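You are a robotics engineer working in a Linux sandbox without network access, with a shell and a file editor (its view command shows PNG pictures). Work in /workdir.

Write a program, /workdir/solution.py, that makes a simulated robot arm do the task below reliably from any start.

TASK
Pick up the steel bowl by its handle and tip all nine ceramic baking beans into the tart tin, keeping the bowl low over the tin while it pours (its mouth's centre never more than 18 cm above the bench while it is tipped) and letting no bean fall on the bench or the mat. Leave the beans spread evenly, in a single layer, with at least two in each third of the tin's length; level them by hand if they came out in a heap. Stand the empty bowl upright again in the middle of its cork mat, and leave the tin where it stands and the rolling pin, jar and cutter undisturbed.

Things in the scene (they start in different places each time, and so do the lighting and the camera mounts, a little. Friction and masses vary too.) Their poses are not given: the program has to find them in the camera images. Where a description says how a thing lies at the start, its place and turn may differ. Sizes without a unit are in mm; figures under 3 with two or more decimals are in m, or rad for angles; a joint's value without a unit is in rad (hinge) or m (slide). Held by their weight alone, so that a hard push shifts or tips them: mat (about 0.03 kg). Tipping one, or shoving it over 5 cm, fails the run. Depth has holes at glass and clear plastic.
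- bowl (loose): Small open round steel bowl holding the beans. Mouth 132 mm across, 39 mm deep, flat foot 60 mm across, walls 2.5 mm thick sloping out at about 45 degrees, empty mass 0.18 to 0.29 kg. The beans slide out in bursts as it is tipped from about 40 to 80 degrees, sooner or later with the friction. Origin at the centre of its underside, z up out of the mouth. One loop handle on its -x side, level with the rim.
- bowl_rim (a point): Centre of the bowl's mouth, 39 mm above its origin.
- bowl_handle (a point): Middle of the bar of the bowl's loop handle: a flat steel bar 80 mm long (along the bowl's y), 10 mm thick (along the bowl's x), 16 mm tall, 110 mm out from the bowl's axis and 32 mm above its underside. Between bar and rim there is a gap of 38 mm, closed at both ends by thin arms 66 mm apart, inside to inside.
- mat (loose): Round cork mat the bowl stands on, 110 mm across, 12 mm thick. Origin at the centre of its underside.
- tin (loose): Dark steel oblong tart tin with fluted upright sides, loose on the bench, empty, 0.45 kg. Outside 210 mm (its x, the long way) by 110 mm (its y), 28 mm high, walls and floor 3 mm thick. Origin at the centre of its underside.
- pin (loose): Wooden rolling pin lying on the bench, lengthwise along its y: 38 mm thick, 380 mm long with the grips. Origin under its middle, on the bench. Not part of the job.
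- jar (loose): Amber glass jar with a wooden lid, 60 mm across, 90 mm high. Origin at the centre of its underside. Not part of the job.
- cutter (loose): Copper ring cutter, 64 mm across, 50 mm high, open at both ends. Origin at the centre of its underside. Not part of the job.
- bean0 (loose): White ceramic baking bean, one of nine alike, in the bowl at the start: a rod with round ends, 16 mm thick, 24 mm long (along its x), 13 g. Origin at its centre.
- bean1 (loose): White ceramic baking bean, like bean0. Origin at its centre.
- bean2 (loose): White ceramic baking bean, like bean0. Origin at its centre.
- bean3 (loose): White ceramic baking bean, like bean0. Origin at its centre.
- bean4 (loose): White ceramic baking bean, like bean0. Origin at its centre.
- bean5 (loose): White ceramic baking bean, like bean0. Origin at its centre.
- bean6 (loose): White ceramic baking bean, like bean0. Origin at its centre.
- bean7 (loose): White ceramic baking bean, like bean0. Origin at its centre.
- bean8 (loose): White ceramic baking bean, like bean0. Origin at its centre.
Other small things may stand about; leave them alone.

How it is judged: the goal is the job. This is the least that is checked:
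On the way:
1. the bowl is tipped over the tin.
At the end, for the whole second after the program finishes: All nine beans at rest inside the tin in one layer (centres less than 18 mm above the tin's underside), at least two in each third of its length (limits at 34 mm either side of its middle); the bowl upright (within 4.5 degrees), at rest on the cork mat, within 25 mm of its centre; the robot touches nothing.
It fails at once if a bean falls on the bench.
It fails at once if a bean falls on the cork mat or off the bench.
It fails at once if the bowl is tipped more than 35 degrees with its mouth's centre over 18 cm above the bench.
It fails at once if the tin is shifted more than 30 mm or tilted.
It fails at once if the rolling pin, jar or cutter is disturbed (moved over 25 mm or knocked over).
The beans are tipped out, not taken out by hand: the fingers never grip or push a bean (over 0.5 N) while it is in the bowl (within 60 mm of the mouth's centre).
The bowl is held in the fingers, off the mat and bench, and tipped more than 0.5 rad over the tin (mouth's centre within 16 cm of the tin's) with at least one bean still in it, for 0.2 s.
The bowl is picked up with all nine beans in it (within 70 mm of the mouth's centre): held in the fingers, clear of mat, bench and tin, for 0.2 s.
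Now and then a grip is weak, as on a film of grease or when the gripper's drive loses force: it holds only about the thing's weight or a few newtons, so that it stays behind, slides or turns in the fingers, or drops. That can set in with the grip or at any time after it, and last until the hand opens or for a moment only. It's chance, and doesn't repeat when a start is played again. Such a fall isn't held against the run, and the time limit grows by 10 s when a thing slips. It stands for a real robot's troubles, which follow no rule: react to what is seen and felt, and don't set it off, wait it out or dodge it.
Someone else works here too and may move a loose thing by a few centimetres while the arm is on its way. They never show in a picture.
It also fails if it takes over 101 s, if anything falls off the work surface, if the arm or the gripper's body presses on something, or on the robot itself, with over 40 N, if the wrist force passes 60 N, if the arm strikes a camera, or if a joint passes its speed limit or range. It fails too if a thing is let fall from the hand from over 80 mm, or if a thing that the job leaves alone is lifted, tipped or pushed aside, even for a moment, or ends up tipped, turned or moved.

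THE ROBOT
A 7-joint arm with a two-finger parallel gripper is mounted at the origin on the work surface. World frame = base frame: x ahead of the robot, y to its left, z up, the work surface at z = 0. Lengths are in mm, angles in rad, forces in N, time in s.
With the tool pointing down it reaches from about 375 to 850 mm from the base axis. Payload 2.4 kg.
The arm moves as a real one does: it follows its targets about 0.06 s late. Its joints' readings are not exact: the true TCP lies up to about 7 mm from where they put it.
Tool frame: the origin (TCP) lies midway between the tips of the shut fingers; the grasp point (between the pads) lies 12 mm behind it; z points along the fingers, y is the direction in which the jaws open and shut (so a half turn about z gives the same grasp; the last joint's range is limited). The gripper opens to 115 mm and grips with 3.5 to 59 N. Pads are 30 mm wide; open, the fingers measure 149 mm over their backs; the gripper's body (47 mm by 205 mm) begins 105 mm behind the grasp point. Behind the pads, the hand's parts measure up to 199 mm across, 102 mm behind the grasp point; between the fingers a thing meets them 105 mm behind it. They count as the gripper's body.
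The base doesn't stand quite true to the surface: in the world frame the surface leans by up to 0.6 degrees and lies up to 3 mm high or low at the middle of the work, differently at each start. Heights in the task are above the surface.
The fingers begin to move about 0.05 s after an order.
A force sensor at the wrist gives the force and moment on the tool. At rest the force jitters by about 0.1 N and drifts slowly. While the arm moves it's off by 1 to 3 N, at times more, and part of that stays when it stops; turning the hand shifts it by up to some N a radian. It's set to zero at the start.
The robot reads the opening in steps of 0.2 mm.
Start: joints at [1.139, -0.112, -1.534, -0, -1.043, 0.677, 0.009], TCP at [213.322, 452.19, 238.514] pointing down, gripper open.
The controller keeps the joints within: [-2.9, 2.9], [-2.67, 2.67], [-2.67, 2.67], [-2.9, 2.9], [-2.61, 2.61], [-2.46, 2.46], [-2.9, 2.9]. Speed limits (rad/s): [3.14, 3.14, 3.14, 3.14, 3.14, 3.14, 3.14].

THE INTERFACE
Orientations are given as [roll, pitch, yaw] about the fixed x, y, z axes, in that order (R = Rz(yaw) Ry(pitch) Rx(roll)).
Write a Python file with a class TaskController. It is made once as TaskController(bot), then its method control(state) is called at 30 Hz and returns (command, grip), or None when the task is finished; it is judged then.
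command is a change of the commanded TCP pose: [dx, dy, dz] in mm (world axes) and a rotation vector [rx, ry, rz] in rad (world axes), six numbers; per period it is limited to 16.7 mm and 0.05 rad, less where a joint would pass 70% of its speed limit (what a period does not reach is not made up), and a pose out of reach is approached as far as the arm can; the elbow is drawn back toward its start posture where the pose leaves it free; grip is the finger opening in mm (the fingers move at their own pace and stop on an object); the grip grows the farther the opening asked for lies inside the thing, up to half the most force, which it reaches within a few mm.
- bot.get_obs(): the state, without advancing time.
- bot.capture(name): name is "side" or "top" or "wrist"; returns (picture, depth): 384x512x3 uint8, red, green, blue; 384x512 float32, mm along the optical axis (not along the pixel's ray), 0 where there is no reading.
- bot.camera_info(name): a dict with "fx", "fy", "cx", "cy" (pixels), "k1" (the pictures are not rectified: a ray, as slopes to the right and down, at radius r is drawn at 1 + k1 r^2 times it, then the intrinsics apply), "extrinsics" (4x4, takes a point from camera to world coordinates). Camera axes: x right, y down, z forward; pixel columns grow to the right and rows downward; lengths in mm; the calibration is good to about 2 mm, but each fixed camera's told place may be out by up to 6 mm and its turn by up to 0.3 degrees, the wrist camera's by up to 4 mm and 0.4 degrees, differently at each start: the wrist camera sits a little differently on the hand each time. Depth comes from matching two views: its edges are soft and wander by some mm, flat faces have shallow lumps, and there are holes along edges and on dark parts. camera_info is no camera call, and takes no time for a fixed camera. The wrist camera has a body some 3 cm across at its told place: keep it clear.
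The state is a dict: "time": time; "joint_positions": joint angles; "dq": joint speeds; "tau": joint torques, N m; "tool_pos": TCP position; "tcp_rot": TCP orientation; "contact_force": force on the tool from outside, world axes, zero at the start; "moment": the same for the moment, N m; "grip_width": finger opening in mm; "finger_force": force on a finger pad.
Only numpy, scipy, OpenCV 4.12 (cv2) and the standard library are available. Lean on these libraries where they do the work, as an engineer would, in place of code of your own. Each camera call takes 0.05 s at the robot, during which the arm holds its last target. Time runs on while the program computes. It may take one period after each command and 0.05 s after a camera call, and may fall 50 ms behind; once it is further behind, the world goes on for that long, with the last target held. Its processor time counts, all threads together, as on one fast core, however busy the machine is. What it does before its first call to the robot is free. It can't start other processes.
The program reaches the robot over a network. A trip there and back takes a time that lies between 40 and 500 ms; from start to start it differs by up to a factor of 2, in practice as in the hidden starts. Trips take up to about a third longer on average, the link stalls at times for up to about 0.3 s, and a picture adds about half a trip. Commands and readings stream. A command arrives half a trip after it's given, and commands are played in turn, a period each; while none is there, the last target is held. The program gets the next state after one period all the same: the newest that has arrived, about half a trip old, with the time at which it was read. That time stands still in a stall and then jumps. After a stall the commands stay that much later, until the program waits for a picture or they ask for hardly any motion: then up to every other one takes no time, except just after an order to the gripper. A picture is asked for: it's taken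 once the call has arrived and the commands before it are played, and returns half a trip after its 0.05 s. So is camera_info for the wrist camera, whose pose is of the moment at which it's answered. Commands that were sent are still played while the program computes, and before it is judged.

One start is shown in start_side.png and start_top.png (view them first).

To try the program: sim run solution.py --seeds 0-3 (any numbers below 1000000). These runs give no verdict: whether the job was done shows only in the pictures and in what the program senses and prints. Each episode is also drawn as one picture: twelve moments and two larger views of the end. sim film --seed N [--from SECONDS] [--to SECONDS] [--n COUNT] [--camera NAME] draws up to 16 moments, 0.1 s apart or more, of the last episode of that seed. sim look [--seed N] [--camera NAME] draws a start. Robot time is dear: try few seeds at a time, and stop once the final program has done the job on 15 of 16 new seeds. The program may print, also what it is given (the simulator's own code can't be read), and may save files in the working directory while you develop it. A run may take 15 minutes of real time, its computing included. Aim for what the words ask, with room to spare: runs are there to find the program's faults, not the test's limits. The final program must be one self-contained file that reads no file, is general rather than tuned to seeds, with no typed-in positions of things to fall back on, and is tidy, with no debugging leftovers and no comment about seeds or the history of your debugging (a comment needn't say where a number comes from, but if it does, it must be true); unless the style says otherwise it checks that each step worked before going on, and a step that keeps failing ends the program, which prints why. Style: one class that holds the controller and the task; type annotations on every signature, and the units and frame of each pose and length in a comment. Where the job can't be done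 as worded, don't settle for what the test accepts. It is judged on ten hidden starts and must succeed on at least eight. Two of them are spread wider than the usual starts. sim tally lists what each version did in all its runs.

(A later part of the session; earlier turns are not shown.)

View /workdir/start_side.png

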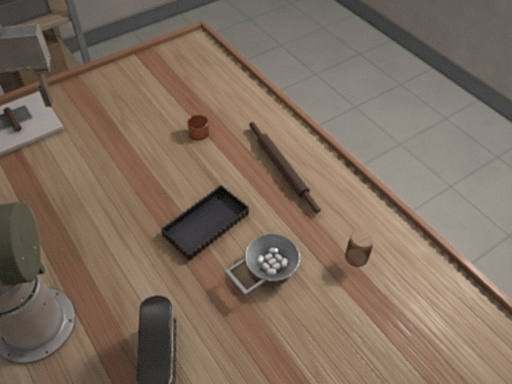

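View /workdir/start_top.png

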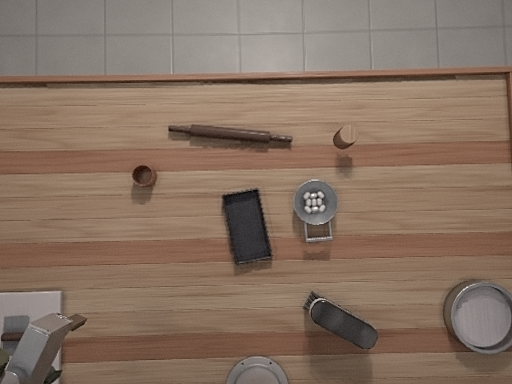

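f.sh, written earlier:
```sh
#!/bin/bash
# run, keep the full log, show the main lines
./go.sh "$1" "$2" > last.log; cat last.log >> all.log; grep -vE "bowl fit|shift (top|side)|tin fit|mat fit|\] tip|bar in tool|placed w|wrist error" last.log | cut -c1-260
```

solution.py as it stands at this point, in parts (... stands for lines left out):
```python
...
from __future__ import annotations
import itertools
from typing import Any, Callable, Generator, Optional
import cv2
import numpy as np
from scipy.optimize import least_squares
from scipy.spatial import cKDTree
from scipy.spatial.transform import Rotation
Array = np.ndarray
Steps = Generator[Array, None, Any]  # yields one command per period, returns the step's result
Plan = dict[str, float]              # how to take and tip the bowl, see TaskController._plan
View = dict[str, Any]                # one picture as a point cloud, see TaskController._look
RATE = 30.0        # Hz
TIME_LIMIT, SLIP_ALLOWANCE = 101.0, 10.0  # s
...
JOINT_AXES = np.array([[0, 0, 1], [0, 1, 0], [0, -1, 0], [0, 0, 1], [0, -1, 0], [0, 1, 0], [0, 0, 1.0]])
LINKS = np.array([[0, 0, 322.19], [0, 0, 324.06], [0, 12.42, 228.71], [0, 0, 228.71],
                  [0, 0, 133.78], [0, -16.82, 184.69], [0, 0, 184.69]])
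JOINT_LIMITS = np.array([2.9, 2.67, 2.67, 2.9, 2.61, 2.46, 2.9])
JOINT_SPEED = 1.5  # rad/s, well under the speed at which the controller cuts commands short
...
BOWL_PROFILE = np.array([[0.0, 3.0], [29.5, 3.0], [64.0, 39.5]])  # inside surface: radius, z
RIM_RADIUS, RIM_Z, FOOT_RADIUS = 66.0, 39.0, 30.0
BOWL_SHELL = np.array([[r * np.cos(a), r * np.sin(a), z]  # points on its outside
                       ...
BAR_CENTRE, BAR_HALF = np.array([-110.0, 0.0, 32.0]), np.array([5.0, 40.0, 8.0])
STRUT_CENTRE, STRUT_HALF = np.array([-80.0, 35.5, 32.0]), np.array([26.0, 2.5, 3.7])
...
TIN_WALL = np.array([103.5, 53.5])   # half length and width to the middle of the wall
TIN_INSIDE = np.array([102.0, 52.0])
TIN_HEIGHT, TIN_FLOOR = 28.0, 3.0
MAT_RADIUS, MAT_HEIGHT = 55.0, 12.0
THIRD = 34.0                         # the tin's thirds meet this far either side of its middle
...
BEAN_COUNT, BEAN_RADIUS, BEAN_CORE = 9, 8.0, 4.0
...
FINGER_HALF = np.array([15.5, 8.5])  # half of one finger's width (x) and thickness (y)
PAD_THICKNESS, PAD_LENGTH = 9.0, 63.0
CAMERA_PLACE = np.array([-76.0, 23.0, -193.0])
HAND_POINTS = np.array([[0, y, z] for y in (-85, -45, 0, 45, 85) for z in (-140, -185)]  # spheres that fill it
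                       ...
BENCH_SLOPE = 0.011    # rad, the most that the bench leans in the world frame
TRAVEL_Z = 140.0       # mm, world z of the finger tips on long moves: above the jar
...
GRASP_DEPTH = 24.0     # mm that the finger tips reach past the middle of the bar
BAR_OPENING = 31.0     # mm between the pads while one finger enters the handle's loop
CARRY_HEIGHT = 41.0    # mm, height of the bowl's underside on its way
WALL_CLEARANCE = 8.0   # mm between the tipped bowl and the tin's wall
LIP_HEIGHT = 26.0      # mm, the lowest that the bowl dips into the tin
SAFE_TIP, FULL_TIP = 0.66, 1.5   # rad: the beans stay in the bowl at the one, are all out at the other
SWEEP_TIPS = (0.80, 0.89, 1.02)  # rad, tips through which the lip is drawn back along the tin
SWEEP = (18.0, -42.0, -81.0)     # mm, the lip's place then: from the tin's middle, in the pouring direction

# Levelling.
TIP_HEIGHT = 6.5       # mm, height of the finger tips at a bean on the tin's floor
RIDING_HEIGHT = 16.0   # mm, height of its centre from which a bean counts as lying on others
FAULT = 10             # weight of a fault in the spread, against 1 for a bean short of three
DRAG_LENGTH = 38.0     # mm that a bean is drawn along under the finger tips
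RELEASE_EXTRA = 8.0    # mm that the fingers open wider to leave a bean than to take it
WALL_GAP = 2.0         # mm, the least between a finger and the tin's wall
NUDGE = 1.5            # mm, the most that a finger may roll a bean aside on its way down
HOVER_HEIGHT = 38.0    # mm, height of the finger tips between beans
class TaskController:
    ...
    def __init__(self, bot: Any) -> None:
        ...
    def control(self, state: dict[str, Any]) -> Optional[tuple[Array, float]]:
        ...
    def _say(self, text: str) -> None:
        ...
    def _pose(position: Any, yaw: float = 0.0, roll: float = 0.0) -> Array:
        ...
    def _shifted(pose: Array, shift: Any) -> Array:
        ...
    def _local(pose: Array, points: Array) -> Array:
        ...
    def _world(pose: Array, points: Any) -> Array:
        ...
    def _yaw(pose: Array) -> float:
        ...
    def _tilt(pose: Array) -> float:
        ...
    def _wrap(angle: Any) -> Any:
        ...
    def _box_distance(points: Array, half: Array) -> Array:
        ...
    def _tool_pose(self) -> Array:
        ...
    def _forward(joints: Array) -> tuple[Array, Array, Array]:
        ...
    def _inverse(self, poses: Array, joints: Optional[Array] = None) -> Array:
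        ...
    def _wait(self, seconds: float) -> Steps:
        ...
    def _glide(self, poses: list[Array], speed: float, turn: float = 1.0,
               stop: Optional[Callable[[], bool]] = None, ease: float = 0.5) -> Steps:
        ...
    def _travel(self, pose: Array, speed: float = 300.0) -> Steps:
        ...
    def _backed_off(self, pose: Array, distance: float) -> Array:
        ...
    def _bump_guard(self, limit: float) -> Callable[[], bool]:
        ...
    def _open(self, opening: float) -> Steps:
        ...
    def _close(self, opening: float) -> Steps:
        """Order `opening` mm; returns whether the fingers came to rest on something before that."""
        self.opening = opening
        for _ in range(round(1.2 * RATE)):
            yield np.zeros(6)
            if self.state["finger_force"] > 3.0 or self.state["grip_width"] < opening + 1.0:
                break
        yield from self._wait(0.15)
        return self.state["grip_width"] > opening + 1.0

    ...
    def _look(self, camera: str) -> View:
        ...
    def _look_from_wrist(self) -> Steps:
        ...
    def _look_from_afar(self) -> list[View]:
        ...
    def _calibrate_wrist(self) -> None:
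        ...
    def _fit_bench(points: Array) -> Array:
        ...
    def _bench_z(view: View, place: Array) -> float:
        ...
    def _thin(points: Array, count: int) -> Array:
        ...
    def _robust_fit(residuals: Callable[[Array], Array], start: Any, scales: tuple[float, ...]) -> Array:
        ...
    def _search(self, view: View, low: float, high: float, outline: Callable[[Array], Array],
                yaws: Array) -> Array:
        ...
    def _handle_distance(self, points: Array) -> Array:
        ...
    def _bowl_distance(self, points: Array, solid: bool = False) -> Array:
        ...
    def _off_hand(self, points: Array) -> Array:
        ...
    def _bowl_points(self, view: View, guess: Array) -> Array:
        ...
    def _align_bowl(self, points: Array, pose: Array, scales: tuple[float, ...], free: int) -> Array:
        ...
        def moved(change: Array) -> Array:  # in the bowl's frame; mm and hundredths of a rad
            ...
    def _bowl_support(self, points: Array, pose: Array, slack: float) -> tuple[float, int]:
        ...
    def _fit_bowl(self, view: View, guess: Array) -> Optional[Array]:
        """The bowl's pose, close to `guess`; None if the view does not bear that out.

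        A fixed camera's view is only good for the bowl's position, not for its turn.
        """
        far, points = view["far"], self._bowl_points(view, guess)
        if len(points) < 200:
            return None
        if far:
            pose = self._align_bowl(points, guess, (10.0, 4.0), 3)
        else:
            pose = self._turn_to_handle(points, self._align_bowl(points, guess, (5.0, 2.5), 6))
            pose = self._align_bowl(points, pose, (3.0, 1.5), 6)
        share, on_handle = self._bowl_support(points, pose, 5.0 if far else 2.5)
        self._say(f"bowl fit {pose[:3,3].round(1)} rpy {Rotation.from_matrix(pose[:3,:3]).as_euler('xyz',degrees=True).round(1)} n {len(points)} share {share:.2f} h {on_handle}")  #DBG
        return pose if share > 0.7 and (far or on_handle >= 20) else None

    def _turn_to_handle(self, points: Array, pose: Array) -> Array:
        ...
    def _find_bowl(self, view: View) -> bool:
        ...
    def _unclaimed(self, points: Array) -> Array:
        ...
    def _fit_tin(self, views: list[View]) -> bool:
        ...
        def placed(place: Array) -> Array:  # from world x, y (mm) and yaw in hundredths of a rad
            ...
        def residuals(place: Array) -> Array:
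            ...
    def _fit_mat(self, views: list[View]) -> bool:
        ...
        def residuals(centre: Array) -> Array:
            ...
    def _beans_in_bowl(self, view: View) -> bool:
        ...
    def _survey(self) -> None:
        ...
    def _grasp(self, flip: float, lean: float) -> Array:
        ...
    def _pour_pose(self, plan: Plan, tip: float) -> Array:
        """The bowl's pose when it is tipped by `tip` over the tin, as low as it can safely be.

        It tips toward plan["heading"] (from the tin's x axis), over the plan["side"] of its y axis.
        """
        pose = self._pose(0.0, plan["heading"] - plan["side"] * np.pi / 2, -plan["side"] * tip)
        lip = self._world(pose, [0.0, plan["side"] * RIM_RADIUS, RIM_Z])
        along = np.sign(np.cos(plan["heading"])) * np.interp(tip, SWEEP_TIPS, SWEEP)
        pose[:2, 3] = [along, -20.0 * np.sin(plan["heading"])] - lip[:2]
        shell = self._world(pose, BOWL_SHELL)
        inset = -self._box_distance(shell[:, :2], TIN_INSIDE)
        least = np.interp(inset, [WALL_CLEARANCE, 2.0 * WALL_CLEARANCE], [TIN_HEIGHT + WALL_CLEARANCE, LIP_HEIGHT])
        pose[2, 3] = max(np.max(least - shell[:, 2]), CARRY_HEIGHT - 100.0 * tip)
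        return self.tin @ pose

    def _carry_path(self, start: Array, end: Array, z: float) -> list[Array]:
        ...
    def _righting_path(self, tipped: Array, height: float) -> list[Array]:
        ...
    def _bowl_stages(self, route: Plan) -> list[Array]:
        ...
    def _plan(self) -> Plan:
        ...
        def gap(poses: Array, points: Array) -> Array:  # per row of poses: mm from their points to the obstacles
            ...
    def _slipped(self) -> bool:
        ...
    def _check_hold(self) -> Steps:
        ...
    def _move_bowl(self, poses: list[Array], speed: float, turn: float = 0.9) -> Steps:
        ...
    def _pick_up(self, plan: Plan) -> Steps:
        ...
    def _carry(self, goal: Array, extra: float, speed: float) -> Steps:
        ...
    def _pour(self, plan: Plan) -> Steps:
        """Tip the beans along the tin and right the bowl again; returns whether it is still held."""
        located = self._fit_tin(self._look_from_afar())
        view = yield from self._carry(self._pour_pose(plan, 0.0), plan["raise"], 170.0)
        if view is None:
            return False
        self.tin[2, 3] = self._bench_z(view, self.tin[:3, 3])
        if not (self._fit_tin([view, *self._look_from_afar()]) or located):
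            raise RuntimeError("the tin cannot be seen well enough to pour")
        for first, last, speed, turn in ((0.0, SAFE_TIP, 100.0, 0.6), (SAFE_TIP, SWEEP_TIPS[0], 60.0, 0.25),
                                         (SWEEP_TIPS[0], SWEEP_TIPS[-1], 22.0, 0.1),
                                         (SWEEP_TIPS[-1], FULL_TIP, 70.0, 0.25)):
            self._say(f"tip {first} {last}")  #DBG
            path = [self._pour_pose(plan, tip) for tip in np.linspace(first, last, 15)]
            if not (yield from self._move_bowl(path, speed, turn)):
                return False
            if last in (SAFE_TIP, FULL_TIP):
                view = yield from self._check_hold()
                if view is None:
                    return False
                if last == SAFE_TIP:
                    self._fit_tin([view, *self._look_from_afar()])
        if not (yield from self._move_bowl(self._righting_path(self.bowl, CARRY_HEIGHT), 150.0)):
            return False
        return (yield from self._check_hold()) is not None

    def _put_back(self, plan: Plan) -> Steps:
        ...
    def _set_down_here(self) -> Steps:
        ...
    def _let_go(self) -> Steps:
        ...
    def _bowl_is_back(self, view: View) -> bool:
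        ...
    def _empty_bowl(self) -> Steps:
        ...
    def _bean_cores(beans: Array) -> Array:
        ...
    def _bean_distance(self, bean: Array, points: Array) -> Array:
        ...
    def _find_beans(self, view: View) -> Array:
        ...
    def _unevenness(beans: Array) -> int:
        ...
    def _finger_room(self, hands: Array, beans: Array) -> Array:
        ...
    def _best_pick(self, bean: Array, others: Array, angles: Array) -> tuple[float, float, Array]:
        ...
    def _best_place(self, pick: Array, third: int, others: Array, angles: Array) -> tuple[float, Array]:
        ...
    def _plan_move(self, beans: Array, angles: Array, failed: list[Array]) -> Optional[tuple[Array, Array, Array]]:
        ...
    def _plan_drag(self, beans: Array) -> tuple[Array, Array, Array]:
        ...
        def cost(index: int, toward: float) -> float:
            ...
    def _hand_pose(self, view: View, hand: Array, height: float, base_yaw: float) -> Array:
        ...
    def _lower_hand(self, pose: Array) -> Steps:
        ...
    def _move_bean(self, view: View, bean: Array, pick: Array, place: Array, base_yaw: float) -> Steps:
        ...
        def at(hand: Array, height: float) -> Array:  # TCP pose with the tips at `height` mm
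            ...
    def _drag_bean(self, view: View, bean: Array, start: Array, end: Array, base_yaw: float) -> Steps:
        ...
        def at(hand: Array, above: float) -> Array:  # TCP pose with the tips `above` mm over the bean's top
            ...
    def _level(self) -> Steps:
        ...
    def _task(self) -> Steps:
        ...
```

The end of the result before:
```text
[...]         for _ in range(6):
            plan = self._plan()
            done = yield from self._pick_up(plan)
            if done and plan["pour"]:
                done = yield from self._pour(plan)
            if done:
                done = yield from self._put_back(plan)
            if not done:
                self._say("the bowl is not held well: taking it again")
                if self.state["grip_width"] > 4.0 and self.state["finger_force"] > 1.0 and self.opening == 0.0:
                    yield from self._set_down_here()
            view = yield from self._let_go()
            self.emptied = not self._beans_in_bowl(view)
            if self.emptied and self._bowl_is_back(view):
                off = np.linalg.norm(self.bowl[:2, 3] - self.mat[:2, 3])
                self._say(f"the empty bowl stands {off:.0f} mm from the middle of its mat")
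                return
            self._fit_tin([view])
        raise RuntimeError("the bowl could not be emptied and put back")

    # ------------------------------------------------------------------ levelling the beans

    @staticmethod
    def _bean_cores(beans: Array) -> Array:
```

```bash
cd /workdir; grep -h "bowl fit" all.log | grep -o "share [0-9.]*" | sort | uniq -c | head -30 | tr '\n' ' '; python3 - <<'E'
exec(open('/workdir/dev/ed.py').read())
rep('''        along = np.sign(np.cos(plan["heading"])) * np.interp(tip, SWEEP_TIPS, SWEEP)
        pose[:2, 3] = [along, -20.0 * np.sin(plan["heading"])] - lip[:2]
''','''        ahead, across = np.cos(plan["heading"]), np.sin(plan["heading"])
        along = max(np.interp(tip, SWEEP_TIPS, SWEEP), SWEEP[-1] + STREAM_HALF_WIDTH * abs(across))
        pose[:2, 3] = [np.sign(ahead) * along, -THROW * across] - lip[:2]
''')
rep('''
# Levelling.
''','''STREAM_HALF_WIDTH, THROW = 28.0, 20.0  # mm that beans land to either side of the lip, and ahead of it

# Levelling.
''')
rep('''        yield from self._wait(0.15)
        return self.state["grip_width"] > opening + 1.0
''','''        seated = self.state["time"] + 0.15  # by the readings' own clock, which stands still in a stall
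        while self.state["time"] < seated:
            yield np.zeros(6)
        return self.state["grip_width"] > opening + 1.0
''')
rep("share > 0.7 and","share > 0.62 and")
rep('''        if not (self._fit_tin([view, *self._look_from_afar()]) or located):
            raise RuntimeError("the tin cannot be seen well enough to pour")
''','''        if not (self._fit_tin([view, *self._look_from_afar()]) or located):
            raise RuntimeError("the tin cannot be seen well enough to pour")
        # Each stage: from tip, to tip, mm/s, rad/s.  The beans leave in the third.
''')
save()
E
(./f.sh 27 "inject=fault('bar in',1.6,8.9,0.3)" a > oa.txt &
./f.sh 28 "SWEEP=(50.,48.,45.)" b > ob.txt &
./f.sh 29 "SWEEP=(50.,48.,45.)" c > oc.txt & wait); cat oa.txt ob.txt oc.txt | grep -vE "taken True"; grep -h "tin fit" lastb.log lastc.log | cut -c1-70
```

```text
      3 share 0.00       1 share 0.13       1 share 0.17       1 share 0.27       1 share 0.43       1 share 0.48       1 share 0.61       2 share 0.63       1 share 0.69       3 share 0.70       1 share 0.71       1 share 0.72       1 share 0.73       5 share 0.76       1 share 0.77       1 share 0.78       3 share 0.79       2 share 0.81       1 share 0.82       3 share 0.83       5 share 0.84       5 share 0.85       9 share 0.86       5 share 0.87      10 share 0.88      10 share 0.89      15 share 0.90      18 share 0.91      24 share 0.92      24 share 0.93 seed 27: ran (68.65 s, 0.75 s of it while the program computed)
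  peaks (forces smoothed over 0.04 s; joint_speed as a share of its limit): {'wrist_N': 4.05, 'joint_speed': 0.47}
  printed:
    REC /workdir/data/r151870066.pkl
    [  0.5 s] plan {'pour': 1.0, 'side': -1.0, 'heading': 3.14, 'skew': 0.0, 'raise': 0.0, 'flip': 1.0, 'lean': -0.65} cost [-1.79 -1.78] {}
    INJECT 11.7917
    [ 36.2 s] the empty bowl stands 1 mm from the middle of its mat
    [ 39.8 s] beans 9 uneven 23 x [-43. -38. -21. -18. -12.  -4.  12.  15.  34.] hmax 10.7
    [ 39.8 s] move [34.2  7.7 10.4] merit 11.2 pick [34.2  7.7 -0.5 32.3] place [70.   4.  -1.3 40.3] room 10.8
    [ 48.5 s] beans 9 uneven 13 x [-43. -38. -21. -18. -12.  -4.  13.  15.  72.] hmax 10.5
    [ 48.5 s] move [-20.9  -0.4  10.4] merit 10.9 pick [-22.5   5.4   0.3  29.8] place [50.   8.   1.6 37.8] room 7.1
    [ 57.8 s] beans 9 uneven 2 x [-44. -38. -18. -12.  -4.  12.  15.  52.  76.] hmax 10.7
    [ 57.8 s] move [ 14.9 -20.6  10.2] merit 6.2 pick [ 21.3 -12.3  -0.7  29.6] place [-78.    0.   -1.6  37.6] room 8.8
    [ 67.2 s] beans 9 uneven 1 x [-89. -43. -38. -18. -12.  -4.  12.  52.  76.] hmax 10.7
    [ 67.2 s] done: the thirds of the tin hold [3, 4, 2] beans
seed 27 drawn, picture: /workdir/pics/film_32_27.png
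1 run
seed 28: ran (86.08 s, 1.15 s of it while the program computed)
  peaks (forces smoothed over 0.04 s; joint_speed as a share of its limit): {'wrist_N': 16.19, 'joint_speed': 0.48}
  printed:
    REC /workdir/data/r151874218.pkl
    [  0.5 s] plan {'pour': 1.0, 'side': -1.0, 'heading': 3.14, 'skew': 0.0, 'raise': 0.0, 'flip': 1.0, 'lean': -0.65} cost [-1.54 -1.39] {'joint range': 1.08, 'hand': 0.85}
    [ 31.5 s] the empty bowl stands 3 mm from the middle of its mat
    [ 33.7 s] beans 9 uneven 35 x [-94. -94. -91. -89. -77. -75. -61. -59.  -8.] hmax 10.6
    [ 35.4 s] drag [-61.3 -11.6  10.3  -0.2   0. ] [-67.3  -7.6   0.    0. ] [-29.3  -5.3   0.    0. ]
    [ 36.6 s] touch -1.7
    [ 40.2 s] beans 9 uneven 24 x [-94. -94. -90. -86. -77. -75. -44. -26.  -8.] hmax 10.7
    [ 42.1 s] drag [-43.8 -32.2  10.5   1.8   0. ] [-49.8 -28.2   0.    0. ] [-11.8 -19.7   0.    0. ]
    [ 43.0 s] touch -0.3
    [ 45.2 s] beans 9 uneven 24 x [-94. -94. -90. -86. -78. -76. -38. -25.  -8.] hmax 10.6
    [ 45.2 s] move [-38.3 -29.7  10.4] merit 7.8 pick [-38.3 -32.7   0.   21.9] place [ 62.  -28.    0.   29.9] room 12.1
    [ 53.5 s] beans 9 uneven 13 x [-94. -94. -91. -87. -77. -75. -26.  -6.  62.] hmax 10.7
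    [ 55.3 s] drag [-86.6  -8.5  10.5   0.9   0. ] [-81.   -4.5   0.    0. ] [-43.   -3.2   0.    0. ]
    [ 56.3 s] touch -0.8
    [ 59.9 s] beans 9 uneven 13 x [-94. -94. -90. -78. -75. -63. -26.  -6.  62.] hmax 10.6
    [ 59.9 s] move [-62.7   0.3  10.4] merit 9.5 pick [-54.5   2.5  -1.3  30.2] place [58.  28.   0.  38.2] room 11.8
    [ 68.9 s] beans 9 uneven 2 x [-94. -94. -89. -77. -75. -26.  -5.  58.  62.] hmax 10.6
    [ 70.7 s] drag [-89.3  12.6  10.4   0.3  -0.1] [-81.    8.6   0.    0. ] [-43.   6.   0.   0.]
    [ 71.8 s] touch -1.2
    [ 75.3 s] beans 9 uneven 2 x [-94. -94. -77. -75. -55. -26.  -5.  58.  62.] hmax 10.8
    [ 75.3 s] move [-55.   13.9  10.4] merit 5.0 pick [-46.5  15.1   1.6  25.5] place [62.   0.   0.  33.5] room 5.1
    [ 84.6 s] beans 9 uneven 1 x [-94. -94. -77. -75. -23.   1.  62.  62.  66.] hmax 10.5
    [ 84.6 s] done: the thirds of the tin hold [4, 2, 3] beans
seed 28 drawn, picture: /workdir/pics/film_31_28.png
1 run
seed 29: ran (81.76 s, 1.07 s of it while the program computed)
  peaks (forces smoothed over 0.04 s; joint_speed as a share of its limit): {'wrist_N': 18.13, 'joint_speed': 0.47}
  printed:
    REC /workdir/data/r151870069.pkl
    [  0.6 s] plan {'pour': 1.0, 'side': 1.0, 'heading': 0.0, 'skew': 0.0, 'raise': 0.0, 'flip': 1.0, 'lean': 0.65} cost [-1.98 -1.97] {}
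    [ 31.8 s] the empty bowl stands 1 mm from the middle of its mat
    [ 33.9 s] beans 9 uneven 35 x [ 1. 43. 46. 70. 75. 85. 87. 94. 94.] hmax 10.6
    [ 33.9 s] move [42.7 19.8 10.3] merit 10.2 pick [42.3 22.7  0.1 20.1] place [-62.  -28.    0.   28.1] room 13.0
    [ 42.3 s] beans 9 uneven 24 x [-63.   2.  47.  69.  74.  85.  88.  93.  94.] hmax 10.8
    [ 42.3 s] move [ 47.  -15.7  10.5] merit 10.6 pick [ 44.  -15.7  -1.6  26.8] place [-62.   28.    0.   34.8] room 7.2
    [ 51.6 s] beans 9 uneven 13 x [-62. -62.   1.  70.  74.  85.  87.  94.  94.] hmax 10.6
    [ 53.8 s] drag [ 69.8 -20.9  10.3   2.7   0.1] [ 75.8 -16.9   0.    0. ] [ 37.8 -11.9   0.    0. ]
    [ 54.9 s] touch -1.3
    [ 57.3 s] beans 9 uneven 13 x [-62. -62.   1.  60.  73.  85.  87.  93.  94.] hmax 10.6
    [ 57.3 s] move [ 60.1 -12.4  10.6] merit 9.3 pick [ 56.8 -12.8  -1.   29.1] place [ -2.  -28.    0.   37.1] room 13.0
    [ 65.9 s] beans 9 uneven 2 x [-62. -62.  -3.   1.  76.  85.  87.  94.  94.] hmax 10.7
    [ 68.0 s] drag [76.2  1.8 10.4  1.   0. ] [81.  -2.2  0.   0. ] [43.  -1.6  0.   0. ]
    [ 68.9 s] touch -0.3
    [ 71.2 s] beans 9 uneven 2 x [-62. -62.  -2.   1.  71.  84.  87.  87.  89.] hmax 10.6
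    [ 71.2 s] move [71.2 -0.7 10.4] merit 0.3 pick [61.  -3.1 -1.4 24. ] place [-62.   0.   0.  32.] room 10.0
    [ 80.3 s] beans 9 uneven 1 x [-63. -62. -57.  -3.   1.  85.  86.  87.  90.] hmax 10.6
    [ 80.3 s] done: the thirds of the tin hold [3, 2, 4] beans
seed 29 drawn, picture: /workdir/pics/film_33_29.png
1 run
    [  0.2 s] tin fit [455.4   4.8   3.5] yaw 100.7 19 9 0.83
    [  9.7 s] tin fit [455.9  -2.3   3.6] yaw 100.0 19 9 0.66
    [ 12.8 s] tin fit [457.4  -3.5   0.7] yaw 99.9 18 9 0.74
    [ 15.4 s] tin fit [454.8  -3.6  -0.8] yaw 100.3 19 9 0.78
    [ 33.7 s] tin fit [457.1  -1.6  -1.4] yaw 99.9 19 9 0.95
    [ 40.2 s] tin fit [457.   -1.8  -2. ] yaw 100.0 19 9 0.97
    [ 45.2 s] tin fit [457.4  -1.8  -1.7] yaw 100.0 19 9 0.97
    [ 53.5 s] tin fit [457.3  -1.2  -1.5] yaw 100.0 19 9 0.96
    [ 59.9 s] tin fit [457.   -1.4  -1.9] yaw 100.0 19 9 0.96
    [ 68.9 s] tin fit [457.4  -1.7  -1.3] yaw 100.0 19 9 0.95
    [ 75.3 s] tin fit [457.   -1.6  -2. ] yaw 100.1 19 9 0.96
    [ 84.6 s] tin fit [457.5  -1.8  -1.2] yaw 100.0 19 9 0.96
    [  0.2 s] tin fit [ 595.1 -259.7   -1.7] yaw 50.1 19 9 0.79
    [ 10.2 s] tin fit [ 585.2 -258.6   -1.8] yaw 50.4 19 9 0.64
    [ 13.1 s] tin fit [ 5.891e+02 -2.584e+02  2.000e-01] yaw 50.3 19 9
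    [ 15.8 s] tin fit [ 589.7 -260.2    1.6] yaw 50.5 18 9 0.76
    [ 33.9 s] tin fit [ 591.9 -260.1   -0.6] yaw 50.6 19 9 0.96
    [ 42.3 s] tin fit [ 591.8 -260.1   -0.7] yaw 50.4 19 9 0.97
    [ 51.6 s] tin fit [ 5.922e+02 -2.607e+02  4.000e-01] yaw 50.4 19 9
    [ 57.3 s] tin fit [ 5.919e+02 -2.604e+02 -4.000e-01] yaw 50.4 19 9
    [ 65.9 s] tin fit [ 591.9 -259.7   -0.7] yaw 50.5 19 9 0.96
    [ 71.2 s] tin fit [ 5.920e+02 -2.603e+02 -3.000e-01] yaw 50.5 19 9
    [ 80.3 s] tin fit [ 5.928e+02 -2.600e+02  5.000e-01] yaw 50.5 19 9
```

```bash
cd /workdir && cp solution.py dev/solution_dbg.py && grep -n '#DBG' solution.py | wc -l && grep -v '#DBG' dev/solution_dbg.py > solution.py && python3 -m py_compile solution.py && awk 'length>120{print FILENAME": "FNR}' solution.py; wc -l solution.py; sed -n 1,420p solution.py
```

```bash
cd /workdir && sed -n 421,780p solution.py
```

```bash
cd /workdir && sed -n '781,$p' solution.py; sim tally
```

```text
14
1133 solution.py
"""Pour the baking beans from the bowl into the tart tin, put the bowl back, and level the beans.

The bowl is gripped across its handle's bar and rolled sideways, low over the tin, while its lip
is drawn along the tin.  Beans are then moved one by one until the tin's thirds hold three each.

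Lengths are in mm, angles in rad, forces in N and times in s.  A pose is a 4x4 matrix that takes
points from a thing's own frame to the world frame, unless its comment says otherwise.
"Height" is measured from the bench, "z" in the world frame.
"""
from __future__ import annotations

import itertools
from typing import Any, Callable, Generator, Optional

import cv2
import numpy as np
from scipy.optimize import least_squares
from scipy.spatial import cKDTree
from scipy.spatial.transform import Rotation

Array = np.ndarray
Steps = Generator[Array, None, Any]  # yields one command per period, returns the step's result
Plan = dict[str, float]              # how to take and tip the bowl, see TaskController._plan
View = dict[str, Any]                # one picture as a point cloud, see TaskController._look

RATE = 30.0        # Hz
TIME_LIMIT, SLIP_ALLOWANCE = 101.0, 10.0  # s

# Arm: each joint's axis and the link that follows it (mm), in that joint's frame.
JOINT_AXES = np.array([[0, 0, 1], [0, 1, 0], [0, -1, 0], [0, 0, 1], [0, -1, 0], [0, 1, 0], [0, 0, 1.0]])
LINKS = np.array([[0, 0, 322.19], [0, 0, 324.06], [0, 12.42, 228.71], [0, 0, 228.71],
                  [0, 0, 133.78], [0, -16.82, 184.69], [0, 0, 184.69]])
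JOINT_LIMITS = np.array([2.9, 2.67, 2.67, 2.9, 2.61, 2.46, 2.9])
JOINT_SPEED = 1.5  # rad/s, well under the speed at which the controller cuts commands short

# Bowl, in its own frame (mm).
BOWL_PROFILE = np.array([[0.0, 3.0], [29.5, 3.0], [64.0, 39.5]])  # inside surface: radius, z
RIM_RADIUS, RIM_Z, FOOT_RADIUS = 66.0, 39.0, 30.0
BOWL_SHELL = np.array([[r * np.cos(a), r * np.sin(a), z]  # points on its outside
                       for r, z in np.linspace([FOOT_RADIUS, 0.0], [RIM_RADIUS, RIM_Z - 1.5], 6)
                       for a in np.arange(48) * np.pi / 24])
BAR_CENTRE, BAR_HALF = np.array([-110.0, 0.0, 32.0]), np.array([5.0, 40.0, 8.0])
STRUT_CENTRE, STRUT_HALF = np.array([-80.0, 35.5, 32.0]), np.array([26.0, 2.5, 3.7])

# Tin, in its own frame, and mat (mm).
TIN_WALL = np.array([103.5, 53.5])   # half length and width to the middle of the wall
TIN_INSIDE = np.array([102.0, 52.0])
TIN_HEIGHT, TIN_FLOOR = 28.0, 3.0
MAT_RADIUS, MAT_HEIGHT = 55.0, 12.0
THIRD = 34.0                         # the tin's thirds meet this far either side of its middle

# Beans (mm): a bean is every point within BEAN_RADIUS of a line 2 * BEAN_CORE long.
BEAN_COUNT, BEAN_RADIUS, BEAN_CORE = 9, 8.0, 4.0

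# Hand, in the tool frame (mm).
FINGER_HALF = np.array([15.5, 8.5])  # half of one finger's width (x) and thickness (y)
PAD_THICKNESS, PAD_LENGTH = 9.0, 63.0
CAMERA_PLACE = np.array([-76.0, 23.0, -193.0])
HAND_POINTS = np.array([[0, y, z] for y in (-85, -45, 0, 45, 85) for z in (-140, -185)]  # spheres that fill it
                       + [[0, 0, -40], [0, 0, -85], [0, 0, -260], CAMERA_PLACE])

BENCH_SLOPE = 0.011    # rad, the most that the bench leans in the world frame
TRAVEL_Z = 140.0       # mm, world z of the finger tips on long moves: above the jar

# Handling the bowl.
GRASP_DEPTH = 24.0     # mm that the finger tips reach past the middle of the bar
BAR_OPENING = 31.0     # mm between the pads while one finger enters the handle's loop
CARRY_HEIGHT = 41.0    # mm, height of the bowl's underside on its way
WALL_CLEARANCE = 8.0   # mm between the tipped bowl and the tin's wall
LIP_HEIGHT = 26.0      # mm, the lowest that the bowl dips into the tin
SAFE_TIP, FULL_TIP = 0.66, 1.5   # rad: the beans stay in the bowl at the one, are all out at the other
SWEEP_TIPS = (0.80, 0.89, 1.02)  # rad, tips through which the lip is drawn back along the tin
SWEEP = (18.0, -42.0, -81.0)     # mm, the lip's place then: from the tin's middle, in the pouring direction
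STREAM_HALF_WIDTH, THROW = 28.0, 20.0  # mm that beans land to either side of the lip, and ahead of it

# Levelling.
TIP_HEIGHT = 6.5       # mm, height of the finger tips at a bean on the tin's floor
RIDING_HEIGHT = 16.0   # mm, height of its centre from which a bean counts as lying on others
FAULT = 10             # weight of a fault in the spread, against 1 for a bean short of three
DRAG_LENGTH = 38.0     # mm that a bean is drawn along under the finger tips
RELEASE_EXTRA = 8.0    # mm that the fingers open wider to leave a bean than to take it
WALL_GAP = 2.0         # mm, the least between a finger and the tin's wall
NUDGE = 1.5            # mm, the most that a finger may roll a bean aside on its way down
HOVER_HEIGHT = 38.0    # mm, height of the finger tips between beans


class TaskController:
    """Runs the task as a generator that yields one TCP command per control period."""

    def __init__(self, bot: Any) -> None:
        self.bot = bot
        self.state: dict[str, Any] = bot.get_obs()
        self.rest_joints = np.array(self.state["joint_positions"])
        self.target = self._tool_pose()     # commanded TCP pose
        self.opening = float(self.state["grip_width"])  # commanded finger opening, mm
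        self.rays: dict[str, Array] = {}    # per camera: each pixel's ray, camera frame, z = 1
        self.mounts: dict[str, Array] = {}  # per camera: its pose (the wrist's in the tool frame)
        self.bowl = np.eye(4)               # bowl's pose
        self.tin = np.eye(4)                # tin's pose
        self.mat = np.eye(4)                # mat's pose, turned as the bowl stood on it at the start
        self.held = np.eye(4)               # bowl's pose in the tool frame while it is gripped
        self.held_width = 0.0               # finger opening on the bar, mm
        self.bench_z = 0.0                  # world z of the bench where the bowl was last found, mm
        self.emptied = False                # whether the bowl was empty when last put down
        self.deadline = TIME_LIMIT          # time by which the task must end, s
        self.obstacles = np.zeros((0, 3))   # world points on everything that is to be left alone
        self.steps = self._task()

    def control(self, state: dict[str, Any]) -> Optional[tuple[Array, float]]:
        self.state = state
        try:
            return next(self.steps), self.opening
        except StopIteration:
            return None
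        except RuntimeError as error:
            self._say(f"giving up: {error}")
            return None

    def _say(self, text: str) -> None:
        print(f"[{self.state['time']:5.1f} s] {text}")

    # ------------------------------------------------------------------ geometry

    @staticmethod
    def _pose(position: Any, yaw: float = 0.0, roll: float = 0.0) -> Array:
        """Pose at `position` (mm), turned by `roll` about x and then by `yaw` about z."""
        pose = np.eye(4)
        pose[:3, :3] = Rotation.from_euler("xz", [roll, yaw]).as_matrix()
        pose[:3, 3] = position
        return pose

    @staticmethod
    def _shifted(pose: Array, shift: Any) -> Array:
        """`pose` moved by `shift` (mm, world axes)."""
        moved = pose.copy()
        moved[:3, 3] += shift
        return moved

    @staticmethod
    def _local(pose: Array, points: Array) -> Array:
        """World points (mm) expressed in the frame of `pose`."""
        return (points - pose[:3, 3]) @ pose[:3, :3]

    @staticmethod
    def _world(pose: Array, points: Any) -> Array:
        """Points (mm) given in the frame of `pose`, expressed in the world frame."""
        return np.asarray(points) @ pose[:3, :3].T + pose[:3, 3]

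    @staticmethod
    def _yaw(pose: Array) -> float:
        return float(np.arctan2(pose[1, 0], pose[0, 0]))

    @staticmethod
    def _tilt(pose: Array) -> float:
        return float(np.arccos(np.clip(pose[2, 2], -1.0, 1.0)))

    @staticmethod
    def _wrap(angle: Any) -> Any:
        return (angle + np.pi) % (2 * np.pi) - np.pi

    @staticmethod
    def _box_distance(points: Array, half: Array) -> Array:
        """Signed distance (mm) from points to a box of half sizes `half` about their origin."""
        out = np.abs(points) - half
        return np.linalg.norm(np.maximum(out, 0.0), axis=-1) + np.minimum(out.max(axis=-1), 0.0)

    def _tool_pose(self) -> Array:
        """The TCP's pose as last read."""
        pose = self._pose(self.state["tool_pos"])
        pose[:3, :3] = Rotation.from_euler("xyz", self.state["tcp_rot"]).as_matrix()
        return pose

    # ------------------------------------------------------------------ kinematics

    @staticmethod
    def _forward(joints: Array) -> tuple[Array, Array, Array]:
        """For N postures: world positions (mm) of the joints and TCP, joint axes, tool rotation."""
        rotation = np.tile(np.eye(3), (len(joints), 1, 1))
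        points, axes = [np.zeros((len(joints), 3))], []
        for angle, axis, link in zip(joints.T, JOINT_AXES, LINKS):
            axes.append(rotation @ axis)
            rotation = rotation @ Rotation.from_rotvec(np.outer(angle, axis)).as_matrix()
            points.append(points[-1] + rotation @ link)
        return np.stack(points, 1), np.stack(axes, 1), rotation

    def _inverse(self, poses: Array, joints: Optional[Array] = None) -> Array:
        """Joint angles for N TCP poses, with the elbow drawn to its start posture like the arm's.

        Given `joints`, the solution continues from them; otherwise the last joint is wrapped.
        """
        fresh = joints is None
        if fresh:
            joints = np.tile(self.rest_joints, (len(poses), 1))
            joints[:, 0] = np.arctan2(poses[:, 1, 3], poses[:, 0, 3])
            joints[:, 6] = self._wrap(joints[:, 0] - np.pi - np.arctan2(poses[:, 0, 1], -poses[:, 1, 1]))
        for _ in range(8 if fresh else 4):
            points, axes, rotation = self._forward(joints)
            levers = np.cross(axes, points[:, -1:] - points[:, :-1])
            transposed = np.concatenate([levers / 500.0, axes], axis=2)
            jacobian = transposed.transpose(0, 2, 1)
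            turn = Rotation.from_matrix(poses[:, :3, :3] @ rotation.transpose(0, 2, 1)).as_rotvec()
            error = np.c_[(poses[:, :3, 3] - points[:, -1]) / 500.0, turn][..., None]
            pull = 0.3 * (self.rest_joints - joints)[..., None]
            step = pull + transposed @ np.linalg.solve(jacobian @ transposed + 1e-3 * np.eye(6),
                                                       error - jacobian @ pull)
            joints = joints + np.clip(step[..., 0], -0.5, 0.5)
        if fresh:
            joints[:, 6] = self._wrap(joints[:, 6])
        return joints

    # ------------------------------------------------------------------ motion

    def _wait(self, seconds: float) -> Steps:
        for _ in range(round(seconds * RATE)):
            yield np.zeros(6)

    def _glide(self, poses: list[Array], speed: float, turn: float = 1.0,
               stop: Optional[Callable[[], bool]] = None, ease: float = 0.5) -> Steps:
        """Move the TCP through `poses` at up to `speed` mm/s and `turn` rad/s.

        A long path is also held to JOINT_SPEED.  It is smoothed over `ease` seconds.
        Returns False if `stop` cut the move short.
        """
        path = np.array([self.target, *poses])
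        rotations = Rotation.from_matrix(path[:, :3, :3])
        quats = rotations.as_quat()
        quats[1:] *= np.cumprod(np.sign(np.sum(quats[1:] * quats[:-1], axis=1)))[:, None]
        spans = np.max([np.linalg.norm(np.diff(path[:, :3, 3], axis=0), axis=1) / speed,
                        (rotations[1:] * rotations[:-1].inv()).magnitude() / turn], axis=0)
        if len(poses) > 3:
            joint_steps = np.abs(self._wrap(np.diff(self._inverse(path), axis=0))).max(axis=1)
            spans = np.maximum(spans, joint_steps / JOINT_SPEED)
        knots = np.r_[0.0, np.cumsum(spans + 1e-4)] * RATE
        window = np.hanning(round(ease * RATE) + 2)[1:-1]
        ticks = np.arange(2 - len(window), np.ceil(knots[-1]) + len(window))
        samples = np.array([np.convolve(np.interp(ticks, knots, column), window / window.sum(), "valid")
                            for column in np.c_[path[:, :3, 3], quats].T]).T
        for position, rotation in zip(samples[:, :3], Rotation.from_quat(samples[:, 3:]).as_matrix()):
            if stop is not None and stop():
                return False
            command = np.r_[position - self.target[:3, 3],
                            Rotation.from_matrix(rotation @ self.target[:3, :3].T).as_rotvec()]
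            self.target = np.block([[rotation, position[:, None]], [np.array([0, 0, 0, 1.0])]])
            yield command
        return True

    def _travel(self, pose: Array, speed: float = 300.0) -> Steps:
        """Move the empty hand to the TCP `pose` at `speed` mm/s, turning it as the last joint's range allows."""
        shares = np.linspace(0.0, 1.0, 9)[1:, None]
        start, end = self._inverse(np.array([self.target, pose]))
        path = np.tile(pose, (len(shares), 1, 1))
        path[:-1, :3, :3] = self._forward(start + shares * (end - start))[2][:-1]
        path[:, :3, 3] = self.target[:3, 3] + shares * (pose[:3, 3] - self.target[:3, 3])
        if np.linalg.norm(pose[:2, 3] - self.target[:2, 3]) > 170.0:
            path[:-1, 2, 3] = np.maximum(path[:-1, 2, 3], TRAVEL_Z)
        yield from self._glide(list(path), speed, 1.25)

    def _backed_off(self, pose: Array, distance: float) -> Array:
        """A TCP pose drawn back by `distance` mm along its fingers."""
        return self._shifted(pose, -distance * pose[:3, 2])

    def _bump_guard(self, limit: float) -> Callable[[], bool]:
        """A test for whether something pushes the tool up by `limit` N more than it does now."""
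        start = self.state["contact_force"][2]
        return lambda: bool(self.state["contact_force"][2] - start > limit)

    def _open(self, opening: float) -> Steps:
        """Order `opening` mm and wait until the fingers are there."""
        self.opening = opening
        for _ in range(round(1.5 * RATE)):
            yield np.zeros(6)
            if self.state["grip_width"] > opening - 1.5:
                break

    def _close(self, opening: float) -> Steps:
        """Order `opening` mm; returns whether the fingers came to rest on something before that."""
        self.opening = opening
        for _ in range(round(1.2 * RATE)):
            yield np.zeros(6)
            if self.state["finger_force"] > 3.0 or self.state["grip_width"] < opening + 1.0:
                break
        seated = self.state["time"] + 0.15  # by the readings' own clock, which stands still in a stall
        while self.state["time"] < seated:
            yield np.zeros(6)
        return self.state["grip_width"] > opening + 1.0

    # ------------------------------------------------------------------ seeing

    def _look(self, camera: str) -> View:
        """Take a picture, with the arm at rest, and return it as a cloud.

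        "points": world positions (mm), "heights": above the bench (mm), "grey": brightness,
        "sharp": not on a depth edge, "bench": (a, b, c) of the bench's plane z = a x + b y + c,
        "far": whether it is a fixed camera's.
        """
        picture, depth = self.bot.capture(camera)
        self.state = self.bot.get_obs()
        carrier = self._tool_pose() if camera == "wrist" else np.eye(4)
        if camera not in self.rays:
            info = self.bot.camera_info(camera)
            matrix = np.array([[info["fx"], 0, info["cx"]], [0, info["fy"], info["cy"]], [0, 0, 1.0]])
            pixels = np.indices(depth.shape, dtype=np.float32)[::-1].reshape(2, -1).T
            slopes = cv2.undistortPoints(pixels[:, None].copy(), matrix, np.array([info["k1"], 0, 0, 0]))
            self.rays[camera] = np.c_[slopes[:, 0], np.ones(depth.size)]
            self.mounts[camera] = np.linalg.inv(carrier) @ info["extrinsics"]
        points = self._world(carrier @ self.mounts[camera], self.rays[camera] * depth.reshape(-1, 1))
        filled = np.where(depth > 0, depth, cv2.medianBlur(depth, 3))
        sharp = cv2.morphologyEx(filled, cv2.MORPH_GRADIENT, np.ones((3, 3))) < 0.03 * depth
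        keep = (depth.ravel() > 0) & (points[:, 2] > -30.0)
        points = points[keep]
        bench = self._fit_bench(points[::23])
        return {"points": points, "heights": points[:, 2] - points[:, :2] @ bench[:2] - bench[2],
                "grey": cv2.cvtColor(picture, cv2.COLOR_RGB2GRAY).ravel()[keep],
                "sharp": sharp.ravel()[keep], "bench": bench, "far": camera != "wrist"}

    def _look_from_wrist(self) -> Steps:
        """Let the arm come to rest and return the wrist camera's view."""
        yield from self._wait(0.25)
        view = self._look("wrist")
        gap = np.linalg.inv(self.target) @ self._tool_pose()
        drifted = np.linalg.norm(gap[:3, 3]) > 1.2 or Rotation.from_matrix(gap[:3, :3]).magnitude() > 0.006
        if drifted and np.abs(self.state["dq"]).max() < 0.03:
            self.target = self._tool_pose()
        return view

    def _look_from_afar(self) -> list[View]:
        """Both fixed cameras' views, lined up with the wrist camera's on the bowl where it shows."""
        views = []
        for camera in ("top", "side"):
            view = self._look(camera)
            seen = self._fit_bowl(view, self.bowl)
            shift = np.zeros(3) if seen is None else self.bowl[:3, 3] - seen[:3, 3]
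            if np.linalg.norm(shift) < 25.0:
                self.mounts[camera][:2, 3] += shift[:2]
                view["points"][:, :2] += shift[:2]
            views.append(view)
        return views

    def _calibrate_wrist(self) -> None:
        """Correct the wrist camera's place on the hand by where it sees the wide open fingers."""
        view = self._look("wrist")
        points = self._local(self._tool_pose(), view["points"][view["sharp"] & (view["heights"] > 100.0)])
        error = np.zeros(3)
        for slack in (6.0, 3.0):
            x, y, z = (points - error).T
            out = np.abs(y) - self.state["grip_width"] / 2  # mm from the pad's face into the finger
            flank = (np.abs(x + FINGER_HALF[0]) < slack) & (np.abs(out - 8.0) < 6.0) & (np.abs(z + 40.0) < 15.0)
            inner = (np.abs(out - PAD_THICKNESS) < slack) & (np.abs(x) < 8.0) & (np.abs(z + 76.0) < 6.0)
            heel = (np.abs(z + PAD_LENGTH) < slack) & (np.abs(out - 5.0) < 2.5) & (np.abs(np.abs(x) - 9.0) < 3.0)
            faces = [x[flank], y[inner & (y > 0)], y[inner & (y < 0)], z[heel]]
            if min(len(face) for face in faces) < 15:
                return
            near, left, right, back = (np.median(face) for face in faces)
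            error += [near + FINGER_HALF[0], (left + right) / 2, back + PAD_LENGTH]
        self.mounts["wrist"][:3, 3] -= error

    @staticmethod
    def _fit_bench(points: Array) -> Array:
        """(a, b, c) of the plane z = a x + b y + c (mm, world) through the points near z = 0."""
        points = points[(np.abs(points[:, 2]) < 22.0) & (np.hypot(points[:, 0], points[:, 1]) < 950.0)]
        if len(points) < 50:
            return np.zeros(3)
        terms = np.c_[points[:, :2], np.ones(len(points))]
        plane = np.array([0.0, 0.0, np.median(points[:, 2])])
        for band in (9.0, 5.0, 3.0, 2.0):
            near = np.abs(terms @ plane - points[:, 2]) < band
            plane = np.linalg.lstsq(terms[near], points[near, 2], rcond=None)[0]
        return plane

    @staticmethod
    def _bench_z(view: View, place: Array) -> float:
        """World z (mm) of the bench at the world x, y of `place`."""
        return float(view["bench"] @ [place[0], place[1], 1.0])

    @staticmethod
    def _thin(points: Array, count: int) -> Array:
        return points[::max(1, len(points) // count)]

    @staticmethod
    def _robust_fit(residuals: Callable[[Array], Array], start: Any, scales: tuple[float, ...]) -> Array:
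        """Least squares that ignores residuals well beyond each of `scales` (mm) in turn."""
        for scale in scales:
            offset = np.asarray(start, float) - 5.0  # the solver's first step is as long as its start
            start = offset + least_squares(lambda x: residuals(offset + x), start - offset, loss="arctan",
                                           f_scale=scale, max_nfev=12, ftol=1e-3).x
        return start

    def _search(self, view: View, low: float, high: float, outline: Callable[[Array], Array],
                yaws: Array) -> Array:
        """Pose on the bench at which a thin `outline` best matches what is `low` to `high` mm tall.

        `outline` gives the signed distance (mm) from x, y in the thing's frame to that outline.
        """
        cell, corner, size = 5.0, np.array([200.0, -700.0]), np.array([160, 280])
        cells = np.round((view["points"][:, :2] - corner) / cell).astype(int)
        chosen = (view["heights"] > low) & (view["heights"] < high) & np.all((cells >= 0) & (cells < size), 1)
        grid = np.zeros(size, np.float32)
        grid[tuple(cells[chosen].T)] = 1.0
        offsets = np.stack(np.mgrid[-28:29, -28:29], -1) * cell
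        best = (-np.inf, np.eye(4))
        for yaw in yaws:
            distance = np.abs(outline(offsets @ self._pose(0.0, yaw)[:2, :2]))
            on, off = distance < 5.0, (distance > 12.0) & (distance < 22.0)
            kernel = (on / on.sum() - off / off.sum()).astype(np.float32)
            score = cv2.filter2D(grid, -1, kernel, borderType=cv2.BORDER_CONSTANT)
            peak = np.unravel_index(score.argmax(), score.shape)
            if score[peak] > best[0]:
                place = corner + cell * np.array(peak)
                best = score[peak], self._pose([*place, self._bench_z(view, place)], yaw)
        return best[1]

    def _handle_distance(self, points: Array) -> Array:
        """Signed distance (mm) from points in the bowl's frame to its handle."""
        mirrored = np.c_[points[:, 0], np.abs(points[:, 1]), points[:, 2]]
        return np.minimum(self._box_distance(points - BAR_CENTRE, BAR_HALF),
                          self._box_distance(mirrored - STRUT_CENTRE, STRUT_HALF))

    def _bowl_distance(self, points: Array, solid: bool = False) -> Array:
        """Distance (mm) from points in the bowl's frame to its inside surface or its handle.
```

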